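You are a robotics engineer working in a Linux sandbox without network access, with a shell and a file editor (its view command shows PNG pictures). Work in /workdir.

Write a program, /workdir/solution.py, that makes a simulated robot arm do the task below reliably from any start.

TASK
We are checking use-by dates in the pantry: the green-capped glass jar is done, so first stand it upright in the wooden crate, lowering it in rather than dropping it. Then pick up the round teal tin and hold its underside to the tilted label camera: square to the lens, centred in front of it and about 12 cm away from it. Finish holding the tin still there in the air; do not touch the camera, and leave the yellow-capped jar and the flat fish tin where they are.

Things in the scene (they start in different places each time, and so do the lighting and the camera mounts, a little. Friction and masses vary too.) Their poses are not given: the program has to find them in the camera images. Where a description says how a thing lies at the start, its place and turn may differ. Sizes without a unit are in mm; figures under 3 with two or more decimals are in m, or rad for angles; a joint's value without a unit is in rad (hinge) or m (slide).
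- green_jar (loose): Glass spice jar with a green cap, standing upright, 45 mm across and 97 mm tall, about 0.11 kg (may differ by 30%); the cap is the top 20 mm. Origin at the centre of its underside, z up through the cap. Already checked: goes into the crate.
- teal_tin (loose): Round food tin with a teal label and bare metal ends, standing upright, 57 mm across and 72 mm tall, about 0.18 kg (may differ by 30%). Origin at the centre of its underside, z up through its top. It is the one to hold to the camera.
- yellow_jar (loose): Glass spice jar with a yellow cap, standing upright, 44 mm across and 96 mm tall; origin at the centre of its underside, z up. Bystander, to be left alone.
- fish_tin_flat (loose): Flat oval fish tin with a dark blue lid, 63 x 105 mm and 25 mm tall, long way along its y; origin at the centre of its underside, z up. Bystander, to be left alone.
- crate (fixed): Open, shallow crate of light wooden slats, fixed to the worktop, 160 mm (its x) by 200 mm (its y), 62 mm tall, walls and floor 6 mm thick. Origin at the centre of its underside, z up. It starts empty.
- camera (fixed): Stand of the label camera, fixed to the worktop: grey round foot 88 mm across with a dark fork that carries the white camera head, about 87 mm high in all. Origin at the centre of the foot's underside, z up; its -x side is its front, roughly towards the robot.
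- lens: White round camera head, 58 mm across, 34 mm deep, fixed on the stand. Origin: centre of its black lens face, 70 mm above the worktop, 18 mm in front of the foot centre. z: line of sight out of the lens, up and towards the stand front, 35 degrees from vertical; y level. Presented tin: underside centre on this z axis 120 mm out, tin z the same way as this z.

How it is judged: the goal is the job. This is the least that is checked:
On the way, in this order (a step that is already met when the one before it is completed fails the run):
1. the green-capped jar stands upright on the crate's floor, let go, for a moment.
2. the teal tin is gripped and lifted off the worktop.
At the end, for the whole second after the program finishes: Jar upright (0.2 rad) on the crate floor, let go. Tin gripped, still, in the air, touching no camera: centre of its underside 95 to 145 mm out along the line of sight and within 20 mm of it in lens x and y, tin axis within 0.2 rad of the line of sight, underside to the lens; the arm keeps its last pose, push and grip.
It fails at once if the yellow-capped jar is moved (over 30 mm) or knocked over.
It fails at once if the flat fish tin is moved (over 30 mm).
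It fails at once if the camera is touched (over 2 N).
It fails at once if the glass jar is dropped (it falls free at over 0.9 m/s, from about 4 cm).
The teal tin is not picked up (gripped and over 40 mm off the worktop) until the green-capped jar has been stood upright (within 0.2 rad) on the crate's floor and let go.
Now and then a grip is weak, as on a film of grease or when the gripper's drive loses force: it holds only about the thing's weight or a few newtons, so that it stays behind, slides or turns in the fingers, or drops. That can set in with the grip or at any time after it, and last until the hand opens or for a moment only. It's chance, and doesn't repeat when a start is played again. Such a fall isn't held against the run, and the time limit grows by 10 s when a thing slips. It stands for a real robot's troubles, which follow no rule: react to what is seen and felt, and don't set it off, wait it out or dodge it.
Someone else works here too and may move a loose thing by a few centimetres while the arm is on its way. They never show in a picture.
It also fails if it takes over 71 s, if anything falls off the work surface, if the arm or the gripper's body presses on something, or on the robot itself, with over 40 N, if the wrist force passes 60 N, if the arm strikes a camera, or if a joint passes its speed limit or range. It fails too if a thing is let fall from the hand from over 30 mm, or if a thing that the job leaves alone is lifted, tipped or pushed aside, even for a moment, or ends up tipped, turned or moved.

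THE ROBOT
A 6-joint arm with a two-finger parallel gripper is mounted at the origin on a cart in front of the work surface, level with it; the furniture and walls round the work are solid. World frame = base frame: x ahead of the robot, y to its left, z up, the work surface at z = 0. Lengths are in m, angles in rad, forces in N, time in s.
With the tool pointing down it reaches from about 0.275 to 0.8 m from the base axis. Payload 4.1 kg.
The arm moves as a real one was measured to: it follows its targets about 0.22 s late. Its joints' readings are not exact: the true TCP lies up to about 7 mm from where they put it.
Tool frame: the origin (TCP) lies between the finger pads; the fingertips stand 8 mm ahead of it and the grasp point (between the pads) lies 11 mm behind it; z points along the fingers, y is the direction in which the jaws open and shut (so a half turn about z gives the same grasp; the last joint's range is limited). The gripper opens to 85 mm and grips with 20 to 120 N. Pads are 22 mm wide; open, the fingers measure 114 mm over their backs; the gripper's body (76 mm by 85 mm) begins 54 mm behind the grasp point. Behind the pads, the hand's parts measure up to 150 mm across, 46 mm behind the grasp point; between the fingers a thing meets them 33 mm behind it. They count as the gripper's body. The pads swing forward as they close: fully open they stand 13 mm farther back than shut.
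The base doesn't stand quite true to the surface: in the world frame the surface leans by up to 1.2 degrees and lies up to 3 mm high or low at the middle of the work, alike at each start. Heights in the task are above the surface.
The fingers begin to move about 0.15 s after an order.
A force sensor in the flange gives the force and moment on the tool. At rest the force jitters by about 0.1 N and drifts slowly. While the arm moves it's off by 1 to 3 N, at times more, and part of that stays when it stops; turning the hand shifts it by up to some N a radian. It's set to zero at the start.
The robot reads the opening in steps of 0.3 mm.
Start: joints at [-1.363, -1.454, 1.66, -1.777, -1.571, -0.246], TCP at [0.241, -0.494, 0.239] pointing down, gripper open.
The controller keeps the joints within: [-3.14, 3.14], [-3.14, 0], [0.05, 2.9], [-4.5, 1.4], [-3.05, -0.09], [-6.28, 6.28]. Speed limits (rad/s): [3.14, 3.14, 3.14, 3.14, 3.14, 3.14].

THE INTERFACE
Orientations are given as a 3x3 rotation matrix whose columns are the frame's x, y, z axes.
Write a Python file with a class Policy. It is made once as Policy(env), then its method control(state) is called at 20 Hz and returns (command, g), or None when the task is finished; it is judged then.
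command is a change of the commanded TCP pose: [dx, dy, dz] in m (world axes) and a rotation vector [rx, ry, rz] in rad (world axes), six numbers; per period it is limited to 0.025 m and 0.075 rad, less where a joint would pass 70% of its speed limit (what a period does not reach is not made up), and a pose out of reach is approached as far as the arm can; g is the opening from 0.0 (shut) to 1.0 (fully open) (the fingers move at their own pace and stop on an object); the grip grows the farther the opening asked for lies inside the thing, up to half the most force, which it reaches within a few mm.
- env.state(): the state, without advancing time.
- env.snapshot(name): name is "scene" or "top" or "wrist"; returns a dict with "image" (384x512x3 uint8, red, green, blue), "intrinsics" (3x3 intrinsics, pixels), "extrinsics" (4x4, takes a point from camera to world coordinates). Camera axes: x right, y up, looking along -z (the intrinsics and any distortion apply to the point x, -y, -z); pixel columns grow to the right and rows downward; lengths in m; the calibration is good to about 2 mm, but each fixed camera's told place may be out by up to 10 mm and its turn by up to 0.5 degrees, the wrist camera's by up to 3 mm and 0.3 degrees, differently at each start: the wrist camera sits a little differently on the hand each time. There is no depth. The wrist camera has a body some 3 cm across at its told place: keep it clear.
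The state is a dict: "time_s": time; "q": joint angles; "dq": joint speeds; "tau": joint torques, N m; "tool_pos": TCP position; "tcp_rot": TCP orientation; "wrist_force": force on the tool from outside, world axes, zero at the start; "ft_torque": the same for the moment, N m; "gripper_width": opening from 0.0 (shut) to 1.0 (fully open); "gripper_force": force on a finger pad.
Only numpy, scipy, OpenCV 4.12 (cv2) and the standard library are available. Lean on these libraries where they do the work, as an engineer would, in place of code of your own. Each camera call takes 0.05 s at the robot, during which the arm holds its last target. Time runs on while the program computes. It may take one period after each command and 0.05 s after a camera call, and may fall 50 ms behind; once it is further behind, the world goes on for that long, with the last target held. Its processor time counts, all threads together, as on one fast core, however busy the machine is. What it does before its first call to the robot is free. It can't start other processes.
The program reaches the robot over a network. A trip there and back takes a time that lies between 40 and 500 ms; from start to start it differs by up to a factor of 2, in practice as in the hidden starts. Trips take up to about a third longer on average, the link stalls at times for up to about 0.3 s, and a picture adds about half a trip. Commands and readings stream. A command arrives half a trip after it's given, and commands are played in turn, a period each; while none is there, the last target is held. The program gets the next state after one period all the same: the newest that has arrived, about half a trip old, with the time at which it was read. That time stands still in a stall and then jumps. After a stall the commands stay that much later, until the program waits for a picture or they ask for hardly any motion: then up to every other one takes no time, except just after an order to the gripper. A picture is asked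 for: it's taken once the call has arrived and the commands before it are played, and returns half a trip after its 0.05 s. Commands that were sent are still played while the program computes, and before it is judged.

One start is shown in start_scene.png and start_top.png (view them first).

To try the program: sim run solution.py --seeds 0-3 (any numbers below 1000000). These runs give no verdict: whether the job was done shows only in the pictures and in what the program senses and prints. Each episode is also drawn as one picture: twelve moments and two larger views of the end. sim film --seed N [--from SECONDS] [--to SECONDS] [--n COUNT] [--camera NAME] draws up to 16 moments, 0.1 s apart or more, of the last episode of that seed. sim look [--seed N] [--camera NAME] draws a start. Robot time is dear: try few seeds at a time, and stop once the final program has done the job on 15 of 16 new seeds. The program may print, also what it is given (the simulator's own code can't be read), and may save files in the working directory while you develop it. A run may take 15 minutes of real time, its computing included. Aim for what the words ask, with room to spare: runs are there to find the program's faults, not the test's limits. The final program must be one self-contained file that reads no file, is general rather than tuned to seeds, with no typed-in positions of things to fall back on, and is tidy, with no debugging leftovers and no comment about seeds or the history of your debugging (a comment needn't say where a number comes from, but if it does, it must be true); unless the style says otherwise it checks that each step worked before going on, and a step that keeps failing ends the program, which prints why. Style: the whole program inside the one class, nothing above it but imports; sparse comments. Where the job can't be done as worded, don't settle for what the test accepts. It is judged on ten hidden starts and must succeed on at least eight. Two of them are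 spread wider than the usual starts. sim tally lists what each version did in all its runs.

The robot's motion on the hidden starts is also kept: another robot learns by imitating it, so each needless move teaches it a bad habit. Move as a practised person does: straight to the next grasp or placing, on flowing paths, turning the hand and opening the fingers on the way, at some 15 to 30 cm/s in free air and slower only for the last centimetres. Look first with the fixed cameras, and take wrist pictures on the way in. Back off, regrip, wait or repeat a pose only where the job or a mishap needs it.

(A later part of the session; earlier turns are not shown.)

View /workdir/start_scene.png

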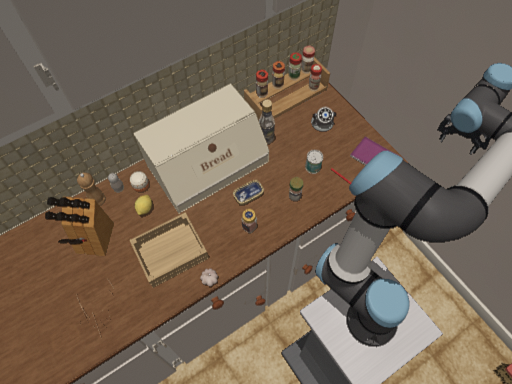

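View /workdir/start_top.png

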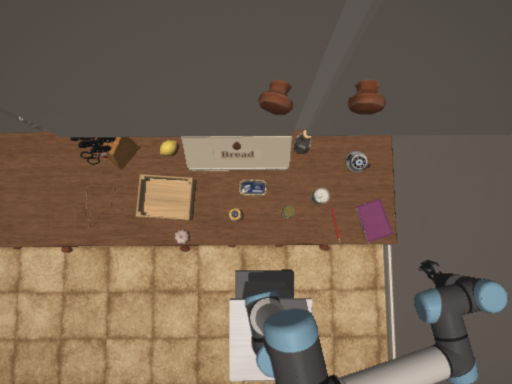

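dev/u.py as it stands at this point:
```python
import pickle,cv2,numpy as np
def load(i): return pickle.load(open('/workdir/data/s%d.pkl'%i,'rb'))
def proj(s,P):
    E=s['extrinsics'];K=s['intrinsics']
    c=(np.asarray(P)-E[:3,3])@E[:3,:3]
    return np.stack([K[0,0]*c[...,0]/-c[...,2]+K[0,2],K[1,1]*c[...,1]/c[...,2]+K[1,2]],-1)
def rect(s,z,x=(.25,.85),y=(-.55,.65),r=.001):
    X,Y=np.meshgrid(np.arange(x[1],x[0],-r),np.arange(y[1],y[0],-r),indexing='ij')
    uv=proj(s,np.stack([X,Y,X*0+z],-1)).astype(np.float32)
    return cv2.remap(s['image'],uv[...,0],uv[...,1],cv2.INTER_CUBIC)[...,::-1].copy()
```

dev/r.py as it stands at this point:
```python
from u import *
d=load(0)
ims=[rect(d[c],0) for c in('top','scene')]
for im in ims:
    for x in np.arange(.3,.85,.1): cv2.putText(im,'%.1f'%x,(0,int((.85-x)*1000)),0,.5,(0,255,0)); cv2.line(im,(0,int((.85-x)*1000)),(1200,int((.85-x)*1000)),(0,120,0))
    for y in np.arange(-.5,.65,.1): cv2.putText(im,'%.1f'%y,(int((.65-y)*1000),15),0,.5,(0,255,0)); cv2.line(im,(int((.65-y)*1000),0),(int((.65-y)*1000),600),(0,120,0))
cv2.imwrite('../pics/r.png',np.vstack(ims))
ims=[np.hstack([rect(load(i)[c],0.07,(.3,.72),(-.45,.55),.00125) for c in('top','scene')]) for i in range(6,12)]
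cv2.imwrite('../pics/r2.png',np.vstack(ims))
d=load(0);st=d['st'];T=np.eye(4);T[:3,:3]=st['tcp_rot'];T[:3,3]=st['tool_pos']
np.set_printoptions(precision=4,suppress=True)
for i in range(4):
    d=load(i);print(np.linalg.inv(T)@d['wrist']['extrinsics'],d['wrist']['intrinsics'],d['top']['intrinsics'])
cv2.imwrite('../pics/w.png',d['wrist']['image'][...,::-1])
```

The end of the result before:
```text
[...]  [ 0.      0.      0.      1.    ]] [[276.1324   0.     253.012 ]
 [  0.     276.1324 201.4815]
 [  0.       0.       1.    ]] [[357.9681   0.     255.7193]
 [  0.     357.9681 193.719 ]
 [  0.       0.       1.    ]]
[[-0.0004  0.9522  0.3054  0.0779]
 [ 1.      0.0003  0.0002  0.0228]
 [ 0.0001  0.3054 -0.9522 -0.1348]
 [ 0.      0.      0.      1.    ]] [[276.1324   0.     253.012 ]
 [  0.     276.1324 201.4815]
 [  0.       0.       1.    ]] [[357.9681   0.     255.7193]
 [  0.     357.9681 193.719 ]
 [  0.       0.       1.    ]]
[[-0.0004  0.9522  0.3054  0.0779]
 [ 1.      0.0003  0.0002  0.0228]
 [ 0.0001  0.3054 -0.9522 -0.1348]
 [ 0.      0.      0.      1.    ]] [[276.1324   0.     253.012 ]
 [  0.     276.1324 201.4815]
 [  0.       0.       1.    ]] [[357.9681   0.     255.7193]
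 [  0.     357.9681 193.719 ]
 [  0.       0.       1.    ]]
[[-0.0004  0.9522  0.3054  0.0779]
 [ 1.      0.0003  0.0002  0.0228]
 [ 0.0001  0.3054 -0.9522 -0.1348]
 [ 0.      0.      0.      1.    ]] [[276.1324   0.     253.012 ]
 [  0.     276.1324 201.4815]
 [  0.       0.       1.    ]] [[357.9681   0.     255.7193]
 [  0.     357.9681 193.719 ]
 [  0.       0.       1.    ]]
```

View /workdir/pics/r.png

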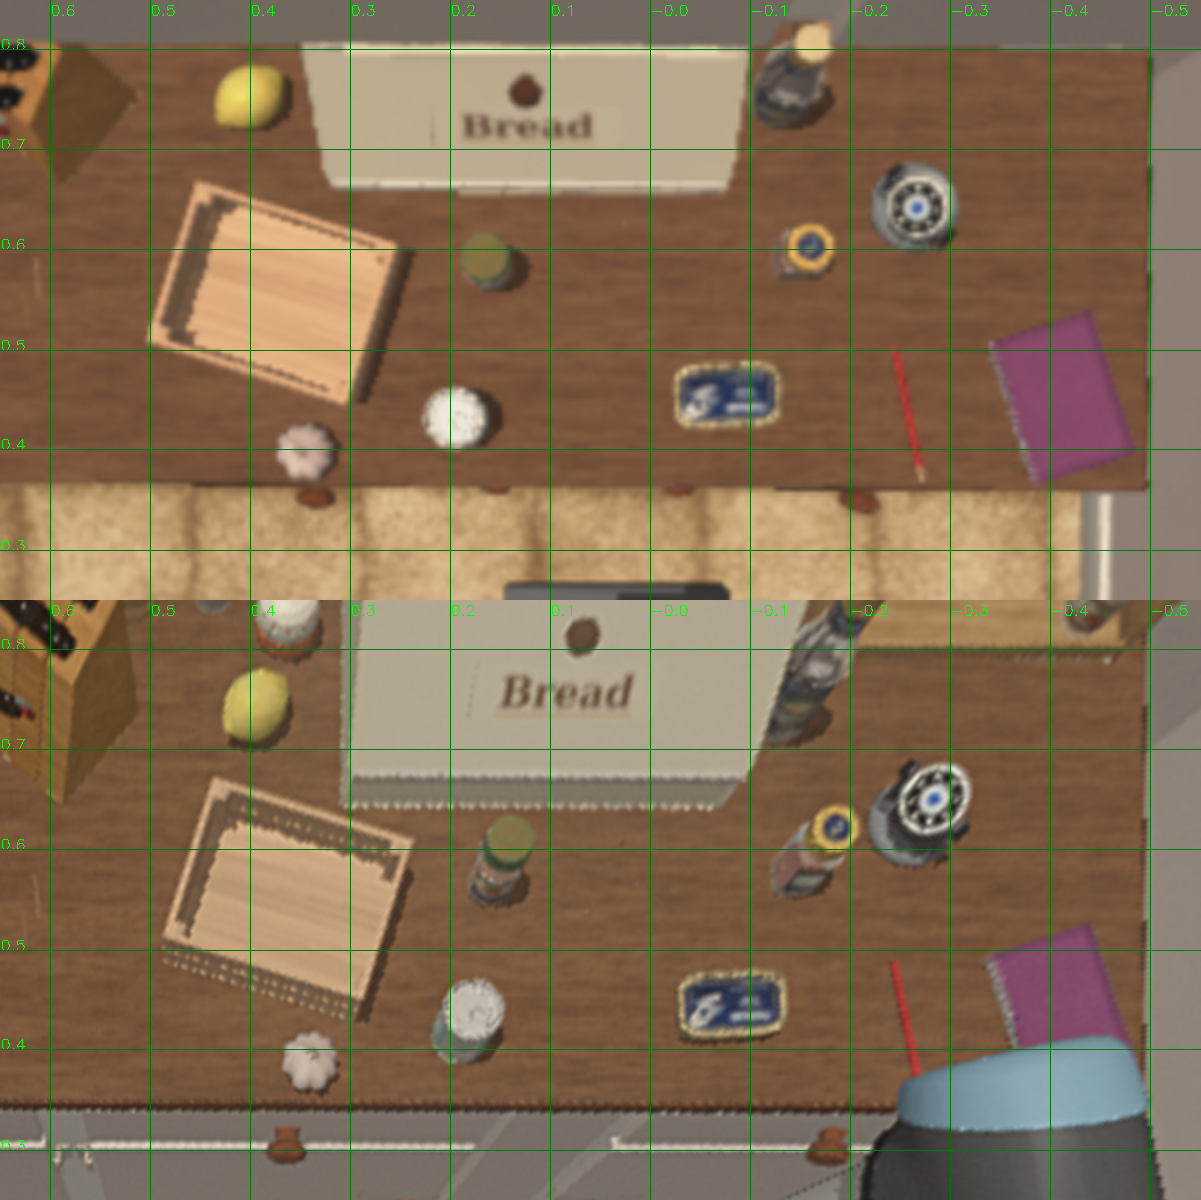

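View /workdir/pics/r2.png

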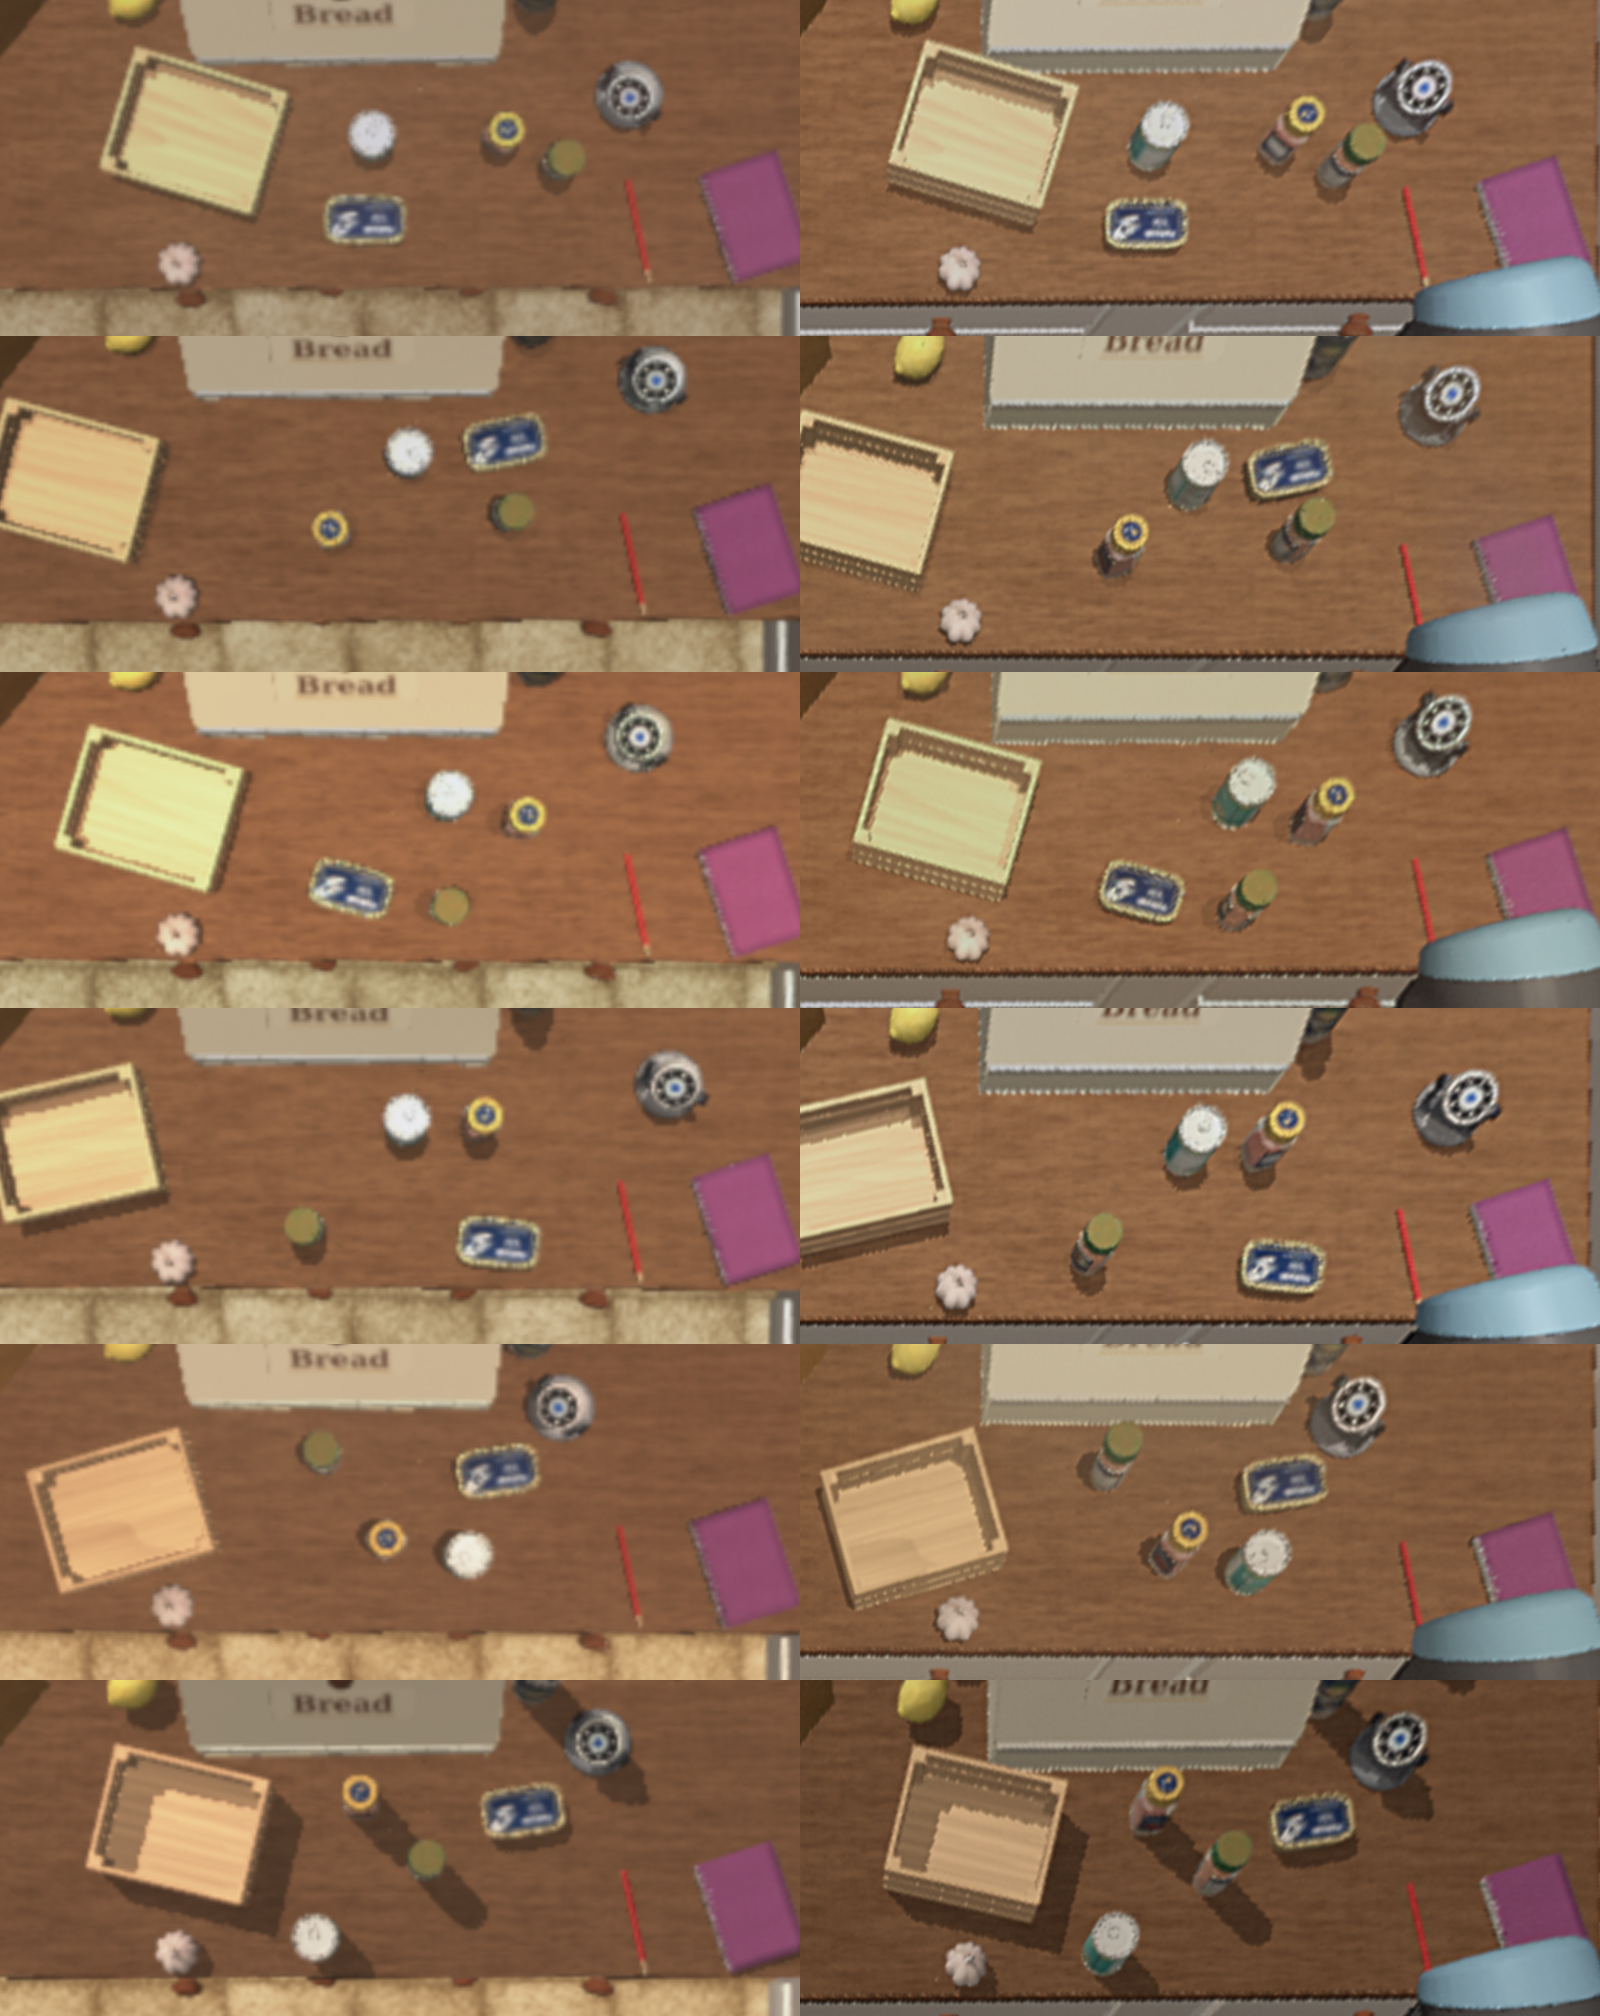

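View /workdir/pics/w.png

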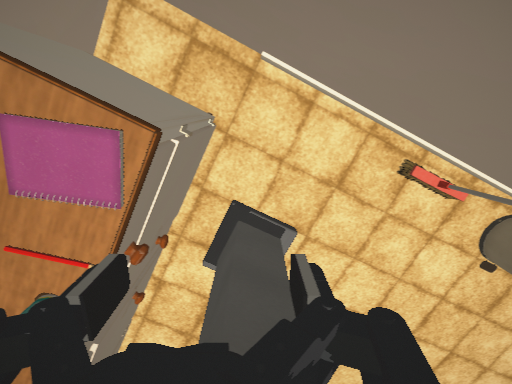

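```bash
cd /workdir/dev; cat > r.py <<'E'
from u import *
d=load(5)
a=cv2.resize(d['scene']['image'][0:260,0:400,::-1],None,fx=4,fy=4,interpolation=cv2.INTER_CUBIC)
cv2.imwrite('../pics/r.png',a)
a=cv2.resize(d['top']['image'][40:260,40:440,::-1],None,fx=4,fy=4,interpolation=cv2.INTER_CUBIC)
cv2.imwrite('../pics/r2.png',a)
def fk(q,D=(.1625,0,0,.1333,.0997,.0996),A=(0,-.425,-.3922,0,0,0)):
    T=np.diag([-1.,-1,1,1]);o=[]
    for t,d,a,al in zip(q,D,A,(np.pi/2,0,0,np.pi/2,-np.pi/2,0)):
        c,s,ca,sa=np.cos(t),np.sin(t),np.cos(al),np.sin(al)
        T=T@np.array([[c,-s*ca,s*sa,a*c],[s,c*ca,-c*sa,a*s],[0,sa,ca,d],[0,0,0,1]]);o.append(T)
    return o
np.set_printoptions(precision=4,suppress=True)
for T in fk(d['st']['q']):print(T[:3,3])
print(T,d['st']['tool_pos'])
E
python3 r.py
```

View /workdir/pics/r.png

View /workdir/pics/r2.png

```text
[0.     0.     0.1625]
[ 0.0103 -0.0487  0.5846]
[ 0.0894 -0.4243  0.5042]
[ 0.2199 -0.3968  0.5042]
[ 0.2404 -0.4944  0.5042]
[ 0.2404 -0.4944  0.4046]
[[-0.8988 -0.4384 -0.      0.2404]
 [-0.4384  0.8988 -0.     -0.4944]
 [ 0.     -0.     -1.      0.4046]
 [ 0.      0.      0.      1.    ]] [ 0.2411 -0.4943  0.2393]
```

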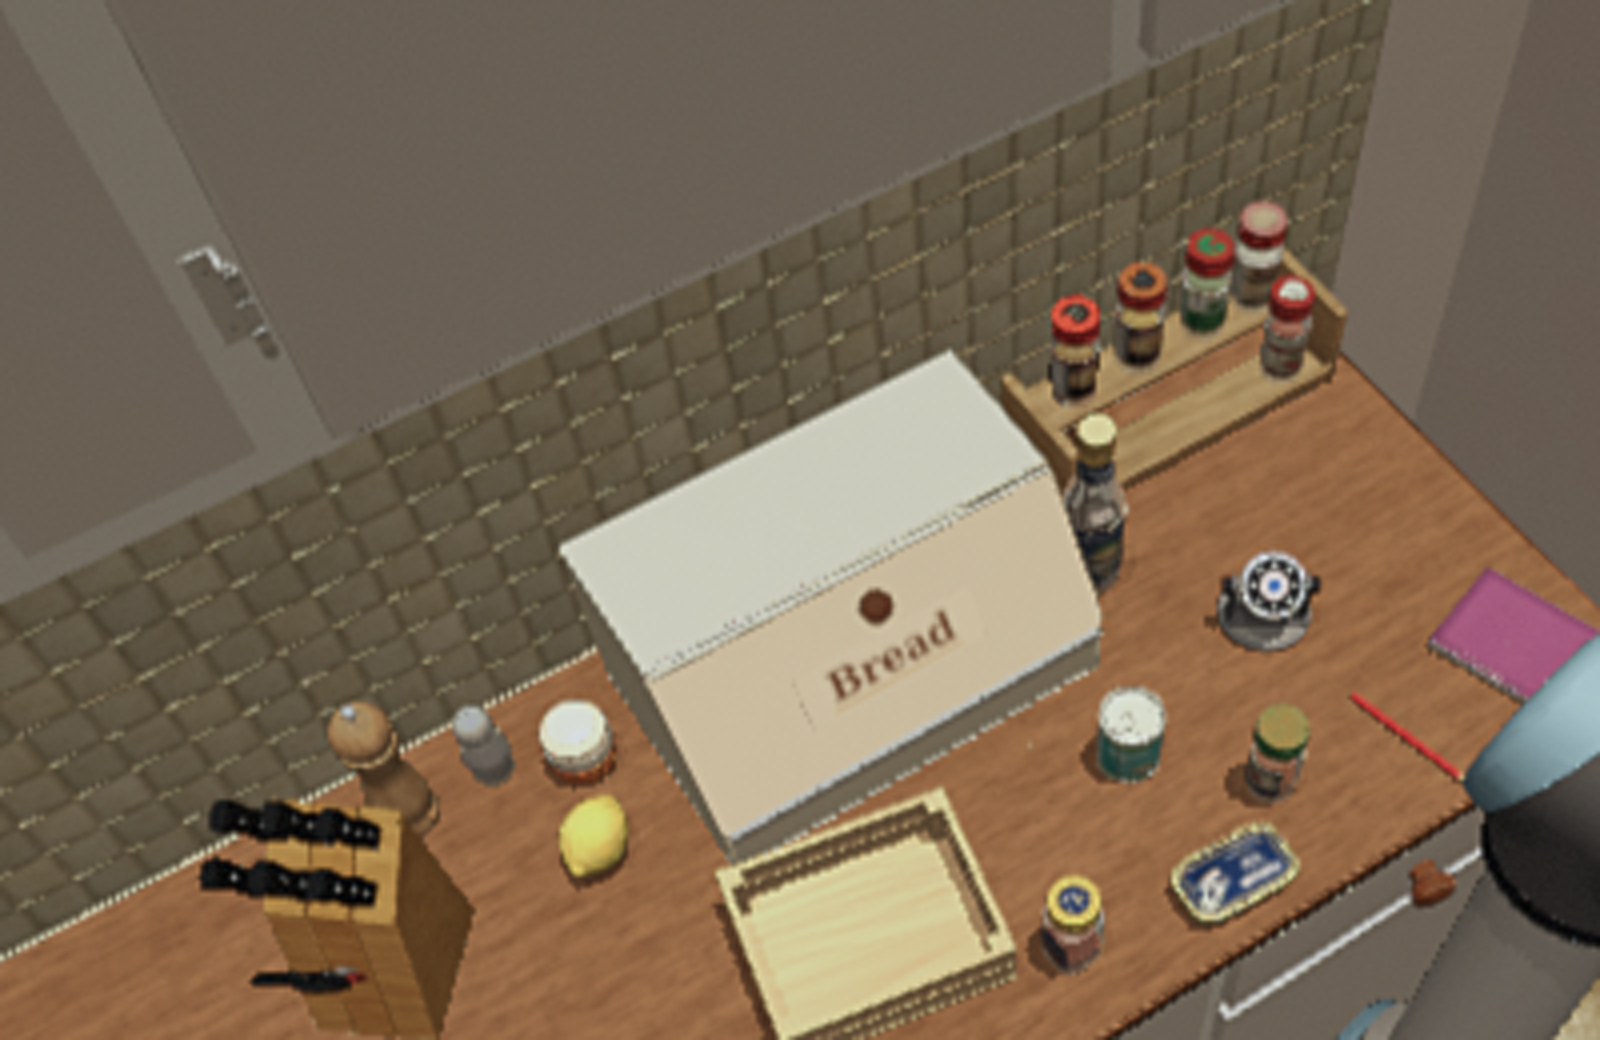

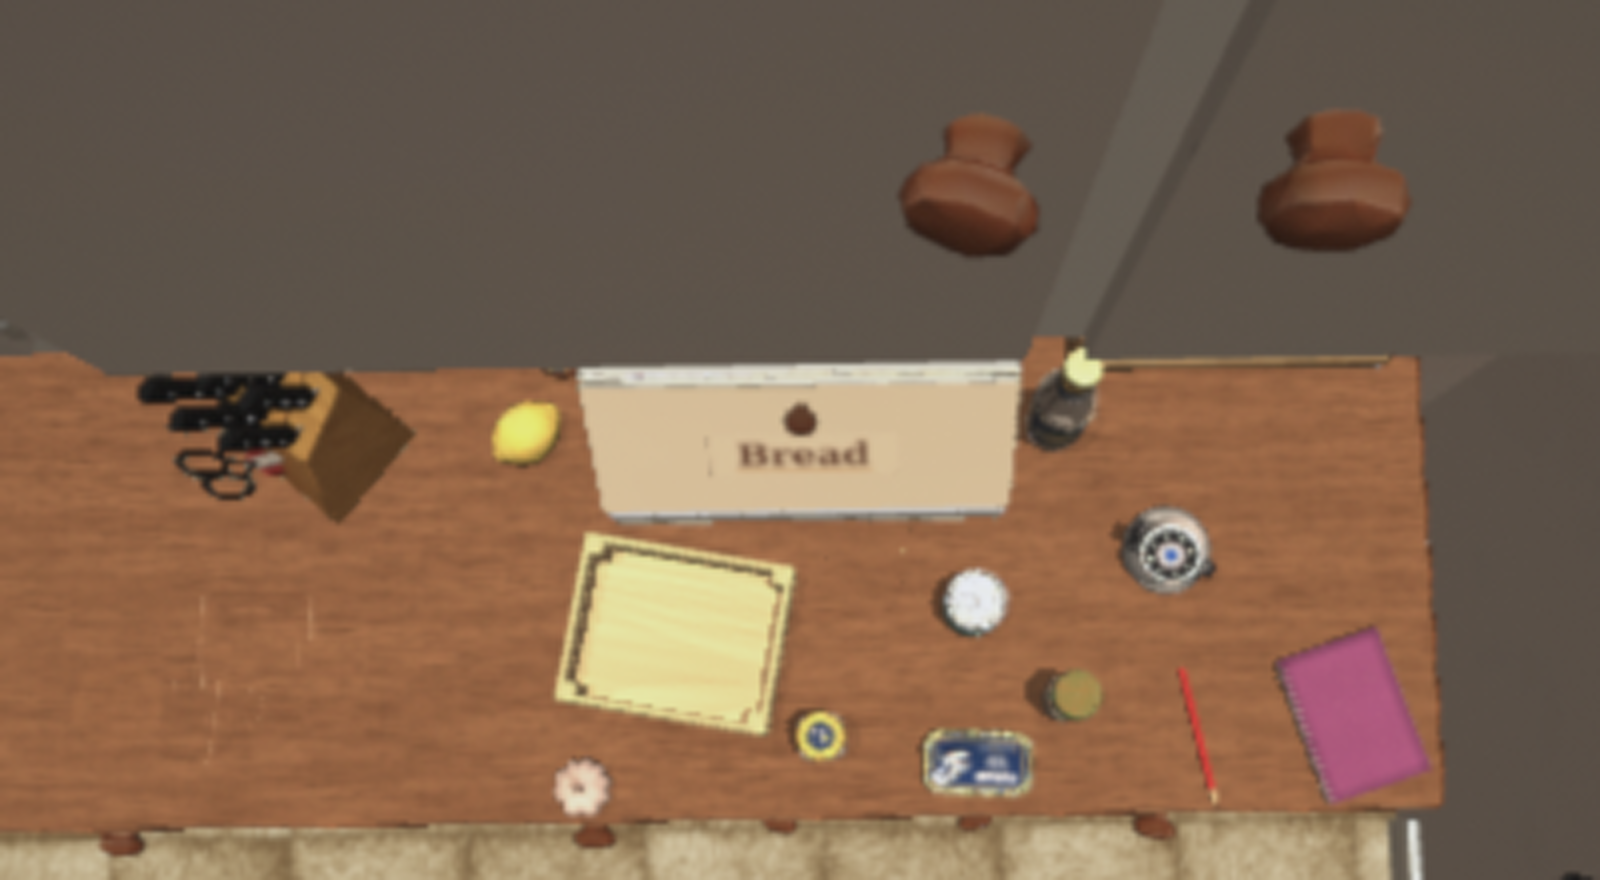

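```bash
cd /workdir/dev; cat >> u.py <<'E'
def ray(s,uv):
    E=s['extrinsics'];K=s['intrinsics']
    d=E[:3,:3]@np.array([(uv[0]-K[0,2])/K[0,0],-(uv[1]-K[1,2])/K[1,1],-1]);return E[:3,3],d/np.linalg.norm(d)
def tri(rs):
    A=sum(np.eye(3)-np.outer(d,d) for o,d in rs);b=sum((np.eye(3)-np.outer(d,d))@o for o,d in rs);return np.linalg.solve(A,b)
np.set_printoptions(precision=4,suppress=True,linewidth=160)
E
cat > r.py <<'E'
from u import *
d=load(5)
for n,a,b in [('cup',(1150,65),(1085,345)),('binlow',(732,838),(606,515)),('binlowR',(1100,628),(1007,510)),('bintop',(652,678),(582,385)),('bottle',(1097,430),(1083,365)),('lens',(1274,585),(1170,554)),('tin',(1131,714),(975,600)),('knife',(378,890),(295,437))]:
    print(n,tri([ray(d['scene'],np.array(a)/4-.375),ray(d['top'],np.array(b)/4+40-.375)]))
E
python3 r.py
```

```text
cup [ 0.6071 -0.0359  0.7081]
binlow [0.6451 0.3062 0.0786]
binlowR [ 0.6435 -0.0641  0.0871]
bintop [0.7358 0.3068 0.2022]
bottle [ 0.7411 -0.1191  0.2177]
lens [ 0.5966 -0.2149  0.0916]
tin [ 0.558  -0.0335  0.0881]
knife [0.7027 0.5617 0.1696]
```

```bash
cd /workdir/dev; cat > survey.py <<'E'
import numpy as np, pickle
from scipy.spatial.transform import Rotation as Ro
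def down(h): return np.array([[np.cos(h),np.sin(h),0],[np.sin(h),-np.cos(h),0],[0,0,-1.]])
class Policy:
    def __init__(s, env):
        s.env=env;s.gen=s.run();s.log=[];s.pics=[]
    def control(s, st):
        s.st=st;c=next(s.gen,None);s.log.append((st,getattr(s,'p',None)));return c
    def go(s,p,R,T,mid=False):
        p0,R0=s.p.copy(),s.R.copy();rv=Ro.from_matrix(R@R0.T).as_rotvec();n=int(T*20);l=0
        for i in range(1,n+1):
            u=i/n;u=u*u*(3-2*u);d=u-l;l=u
            s.p=s.p+(np.array(p)-p0)*d
            yield np.r_[(np.array(p)-p0)*d,rv*d],1.
            if mid and i==n//2: s.pics.append(s.env.snapshot('wrist'))
        s.R=R
    def run(s):
        s.p=s.st['tool_pos'].copy();s.R=s.st['tcp_rot'].copy()
        s.fix={n:s.env.snapshot(n) for n in('top','scene')}
        tilt=Ro.from_rotvec([0,0,-.35]).as_matrix()@Ro.from_rotvec([0,-.61,0]).as_matrix()@down(0)
        for p,R,T in [((.45,-.3,.2),down(-.9),2),((.57,-.22,.16),down(0),1.5),((.49,-.18,.25),tilt,1.5),((.5,-.14,.16),down(0),1.5),((.5,-.14,.125),down(0),.6),((.55,-.03,.16),down(0),1),((.55,-.03,.105),down(0),.8),((.52,.05,.2),down(0),1),((.52,.2,.2),down(.3),1.2)]:
            yield from s.go(p,R,T,mid=T==1.2 or T==2)
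            for i in range(10): yield np.zeros(6),1.
            print(s.st['tool_pos']-s.p)
            s.pics.append(s.env.snapshot('wrist'))
        pickle.dump((s.fix,s.pics,s.log),open('/workdir/data/survey.pkl','wb'))
E
sim run survey.py --seeds 5; cat > r.py <<'E'
from u import *
f,p,l=pickle.load(open('../data/survey.pkl','rb'))
ims=[s['image'][...,::-1] for s in p]+[p[0]['image']*0]
cv2.imwrite('../pics/r.png',np.vstack([np.hstack(ims[i:i+3]) for i in range(0,12,3)]))
for st,c in l[:50]: print('%.3f'%st['time_s'],c,st['tool_pos'],st['wrist_force'])
E
python3 r.py
```

View /workdir/pics/r.png

```text
seed 5: ran (19.05 s)
  peaks (forces smoothed over 0.04 s; joint_speed as a share of its limit): {'wrist_N': 1.04, 'joint_speed': 0.2}
  printed:
    [-2.91070058e-04 -2.68220340e-04  4.91659594e-05]
    [-0.00043651 -0.00027234  0.00011402]
    [ 1.52123999e-04 -8.62635132e-05 -1.63617694e-04]
    [-1.26953758e-05 -7.61107684e-05  1.50784537e-04]
    [-1.57187199e-05  1.87630631e-06  3.14846228e-04]
    [-0.00016924 -0.00044297 -0.00013177]
    [-1.29257933e-05  1.86904348e-06  2.97997576e-04]
    [ 0.00015091 -0.00030436 -0.00035647]
    [ 8.45001300e-07 -4.28295931e-04 -5.15935296e-06]
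seed 5 drawn, picture: /workdir/dev/pics/film_15_5.png
1 run
0.000 [ 0.2415 -0.494   0.2392] [ 0.2411 -0.4943  0.2393] [0. 0. 0.]
0.325 [ 0.2426 -0.4929  0.239 ] [ 0.2411 -0.4943  0.2393] [-0.2577  0.135  -0.2686]
0.375 [ 0.2445 -0.4912  0.2387] [ 0.2411 -0.4943  0.2393] [ 0.0836  0.1305 -0.0308]
0.425 [ 0.247  -0.4889  0.2382] [ 0.2411 -0.4943  0.2393] [ 0.0846 -0.0325  0.2439]
0.475 [ 0.2501 -0.486   0.2376] [ 0.2412 -0.4942  0.2393] [-0.0045 -0.0961  0.0143]
0.525 [ 0.2538 -0.4825  0.2369] [ 0.2415 -0.494   0.2392] [ 0.2482  0.0705 -0.5077]
0.575 [ 0.2581 -0.4785  0.2361] [ 0.2421 -0.4934  0.2391] [-0.4223 -0.1581 -0.2387]
0.625 [ 0.2628 -0.4741  0.2352] [ 0.2431 -0.4924  0.2389] [-0.2451 -0.8991  0.2697]
0.675 [ 0.2681 -0.4692  0.2342] [ 0.2447 -0.491   0.2386] [-0.1973 -0.6592  0.1106]
0.725 [ 0.2738 -0.464   0.2332] [ 0.2468 -0.4891  0.2382] [-0.2801 -0.9185 -0.0641]
0.775 [ 0.2798 -0.4583  0.232 ] [ 0.2495 -0.4866  0.2377] [-0.3748 -0.8008 -0.5213]
0.825 [ 0.2862 -0.4523  0.2308] [ 0.2528 -0.4836  0.2371] [-0.2748 -0.5226  0.2444]
0.875 [ 0.293  -0.4461  0.2296] [ 0.2566 -0.4801  0.2364] [ 0.3389 -0.023  -0.635 ]
0.925 [ 0.3    -0.4396  0.2282] [ 0.2609 -0.4761  0.2356] [-0.7114 -0.9329  1.0719]
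0.975 [ 0.3072 -0.4328  0.2269] [ 0.2657 -0.4717  0.2347] [-0.6602  0.9518  0.7502]
1.025 [ 0.3146 -0.4259  0.2255] [ 0.271  -0.4669  0.2337] [-0.6282 -0.6521  0.7433]
1.075 [ 0.3222 -0.4189  0.224 ] [ 0.2767 -0.4617  0.2327] [-1.3097 -0.8756  0.7297]
1.125 [ 0.3299 -0.4117  0.2226] [ 0.2827 -0.4561  0.2315] [-0.8861 -0.5443  1.5399]
1.175 [ 0.3377 -0.4044  0.2211] [ 0.2891 -0.4502  0.2303] [-0.3139 -0.1534  0.9444]
1.225 [ 0.3456 -0.3972  0.2197] [ 0.2959 -0.444   0.2291] [-2.0509 -0.5082  0.7624]
1.275 [ 0.3534 -0.3899  0.2182] [ 0.3028 -0.4376  0.2278] [-0.5082 -0.3376 -0.1419]
1.483 [ 0.3612 -0.3826  0.2167] [ 0.3321 -0.4104  0.2223] [ 0.5212 -0.0509 -0.5167]
1.533 [ 0.3689 -0.3755  0.2153] [ 0.3366 -0.4061  0.2215] [ 0.8323 -0.2172 -0.1131]
1.583 [ 0.3765 -0.3684  0.2138] [ 0.3399 -0.4029  0.2208] [-0.4434 -0.408   0.3786]
1.633 [ 0.3839 -0.3615  0.2124] [ 0.3434 -0.3995  0.2201] [-0.857   0.346  -0.5246]
1.683 [ 0.3911 -0.3547  0.2111] [ 0.3479 -0.3953  0.2193] [-0.6022 -0.3622  0.0155]
1.725 [ 0.3982 -0.3482  0.2098] [ 0.3524 -0.3913  0.2184] [-0.52   -1.18    0.3175]
1.783 [ 0.4049 -0.342   0.2085] [ 0.3592 -0.385   0.2171] [-1.7454 -1.5567  0.2902]
1.833 [ 0.4113 -0.336   0.2073] [ 0.3656 -0.3791  0.2159] [-0.4952 -0.9321  0.1641]
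1.883 [ 0.4174 -0.3304  0.2061] [ 0.3723 -0.3729  0.2147] [-1.2506 -0.4216  0.0583]
1.933 [ 0.423  -0.3251  0.2051] [ 0.3792 -0.3666  0.2134] [-0.4387 -0.3325 -0.2485]
1.983 [ 0.4283 -0.3202  0.2041] [ 0.3861 -0.3602  0.2121] [-0.5951 -1.1199  0.7937]
1.983 [ 0.433  -0.3158  0.2032] [ 0.3861 -0.3602  0.2121] [-0.5951 -1.1199  0.7937]
2.075 [ 0.4373 -0.3118  0.2024] [ 0.3984 -0.3487  0.2098] [-0.0497 -0.7967  0.9798]
2.133 [ 0.441  -0.3083  0.2017] [ 0.4059 -0.3417  0.2084] [-0.0792  0.0249  0.1171]
2.183 [ 0.4442 -0.3054  0.2011] [ 0.4115 -0.3364  0.2073] [-0.2461 -0.8422  0.3199]
2.233 [ 0.4467 -0.3031  0.2006] [ 0.4168 -0.3314  0.2063] [-0.6424 -0.6373 -0.1241]
2.283 [ 0.4485 -0.3014  0.2003] [ 0.4218 -0.3267  0.2054] [-0.6721 -0.641   0.0172]
2.333 [ 0.4496 -0.3004  0.2001] [ 0.4266 -0.3222  0.2045] [-1.0131 -0.9964 -0.1791]
2.383 [ 0.45 -0.3   0.2 ] [ 0.4311 -0.318   0.2036] [-0.6783 -1.2381  0.4965]
2.433 [ 0.45 -0.3   0.2 ] [ 0.4351 -0.3142  0.2028] [-0.9702 -1.5343 -0.1597]
2.483 [ 0.45 -0.3   0.2 ] [ 0.4387 -0.3108  0.2022] [-0.0308 -1.2398 -0.2033]
2.533 [ 0.45 -0.3   0.2 ] [ 0.4418 -0.3079  0.2016] [-0.6019 -1.0485  0.3237]
2.583 [ 0.45 -0.3   0.2 ] [ 0.4442 -0.3055  0.2011] [-0.0813 -0.5368  0.5954]
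2.633 [ 0.45 -0.3   0.2 ] [ 0.4461 -0.3037  0.2007] [-0.7402 -0.4877  0.6133]
2.683 [ 0.45 -0.3   0.2 ] [ 0.4474 -0.3025  0.2005] [-0.34   -0.8314  0.4188]
2.733 [ 0.45 -0.3   0.2 ] [ 0.4483 -0.3016  0.2003] [-0.7516 -0.7059  0.1196]
2.783 [ 0.45 -0.3   0.2 ] [ 0.4489 -0.301   0.2002] [-0.6974 -0.7798  0.1353]
2.833 [ 0.45 -0.3   0.2 ] [ 0.4493 -0.3007  0.2001] [-0.6465 -0.7325  0.1898]
2.883 [ 0.45 -0.3   0.2 ] [ 0.4496 -0.3004  0.2001] [-1.1026 -0.9787 -0.0918]
```

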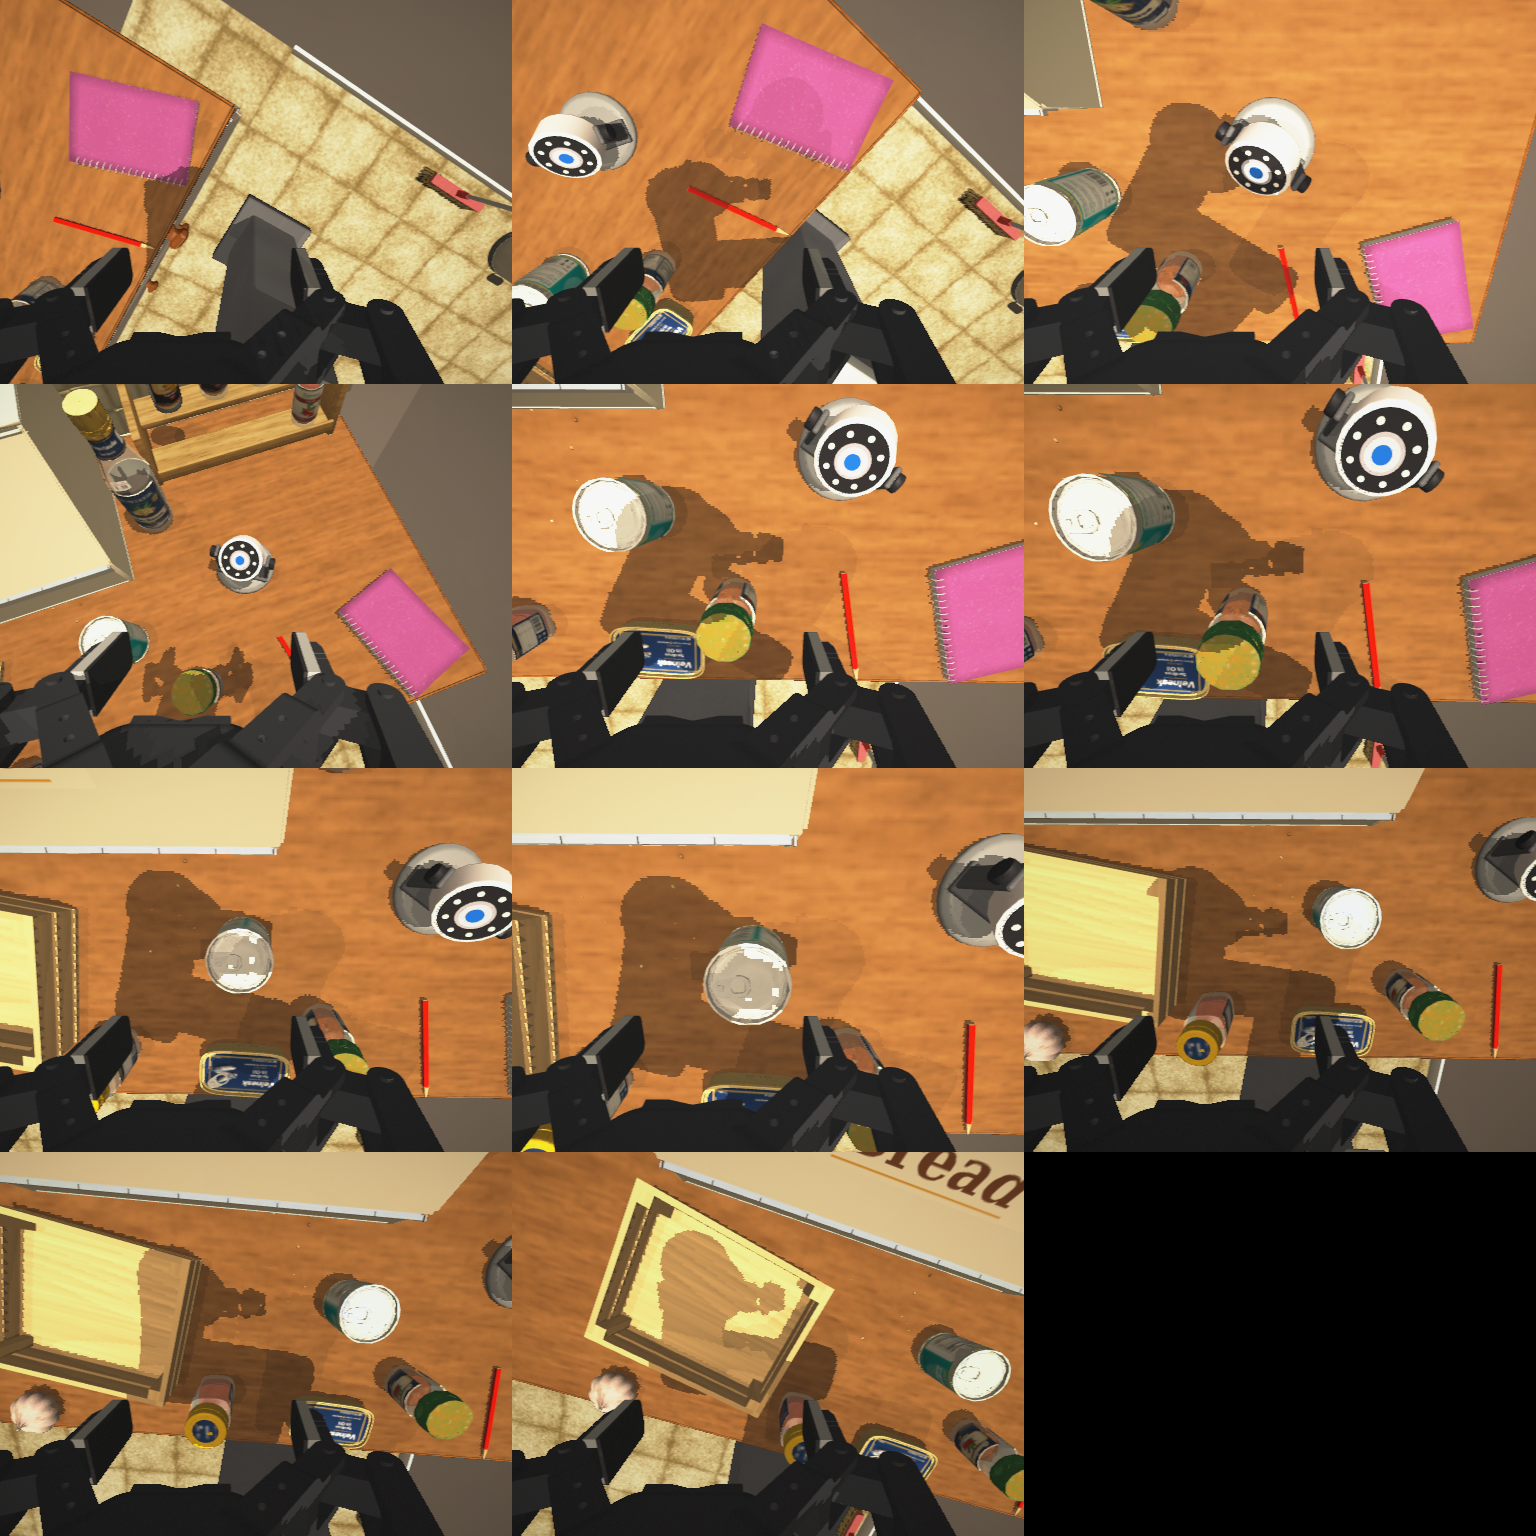

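```bash
cd /workdir/dev; cat > r.py <<'E'
from u import *
f,p,l=pickle.load(open('../data/survey.pkl','rb'))
def blue(s):
    im=s['image'].astype(float);m=((im[...,2]-im[...,0]>100)).astype(np.uint8)
    n,lab,st,c=cv2.connectedComponentsWithStats(m);return c[1+st[1:,4].argmax()]
I=[1,2,3,4,5,6]
rs=[ray(p[i],blue(p[i])) for i in I];P=tri(rs);print(P)
for i in I: print(proj(p[i],P)-blue(p[i]))
rows=[]
for yaw in(-.6,-.5):
  row=[]
  for i in I:
    n=np.array([-np.cos(yaw)*np.sin(.611),-np.sin(yaw)*np.sin(.611),np.cos(.611)]);y=np.array([-np.sin(yaw),np.cos(yaw),0]);x=np.cross(y,n)
    a=np.arange(-150,150)*.0003;A,B=np.meshgrid(-a,-a,indexing='ij')
    o,d=rs[I.index(i)];Q=o+d*((P-o)@d)
    uv=proj(p[i],Q+A[...,None]*x+B[...,None]*y).astype(np.float32)
    im=cv2.remap(p[i]['image'],uv[...,0],uv[...,1],cv2.INTER_CUBIC)[...,::-1].copy()
    for r in(10,20,29):cv2.circle(im,(150,150),int(r/.3),(0,0,255))
    row.append(im)
  rows.append(np.hstack(row))
cv2.imwrite('../pics/r.png',np.vstack(rows))
row=[cv2.resize(p[i]['image'][y-75:y+75,x-75:x+75,::-1],None,fx=3,fy=3,interpolation=cv2.INTER_NEAREST) for i,x,y in[(4,212,240),(5,205,260),(6,238,190),(7,235,210)]]
cv2.imwrite('../pics/r2.png',np.hstack(row))
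E
python3 r.py
```

View /workdir/pics/r.png

View /workdir/pics/r2.png

View /workdir/dev/pics/film_15_5.png

```text
[ 0.6022 -0.2265  0.0757]
[-0.9347  0.3602]
[ 1.102  -0.1218]
[-0.1845  0.7742]
[ 0.3347 -0.0347]
[0.191  0.0806]
[-0.1066 -0.5646]
```

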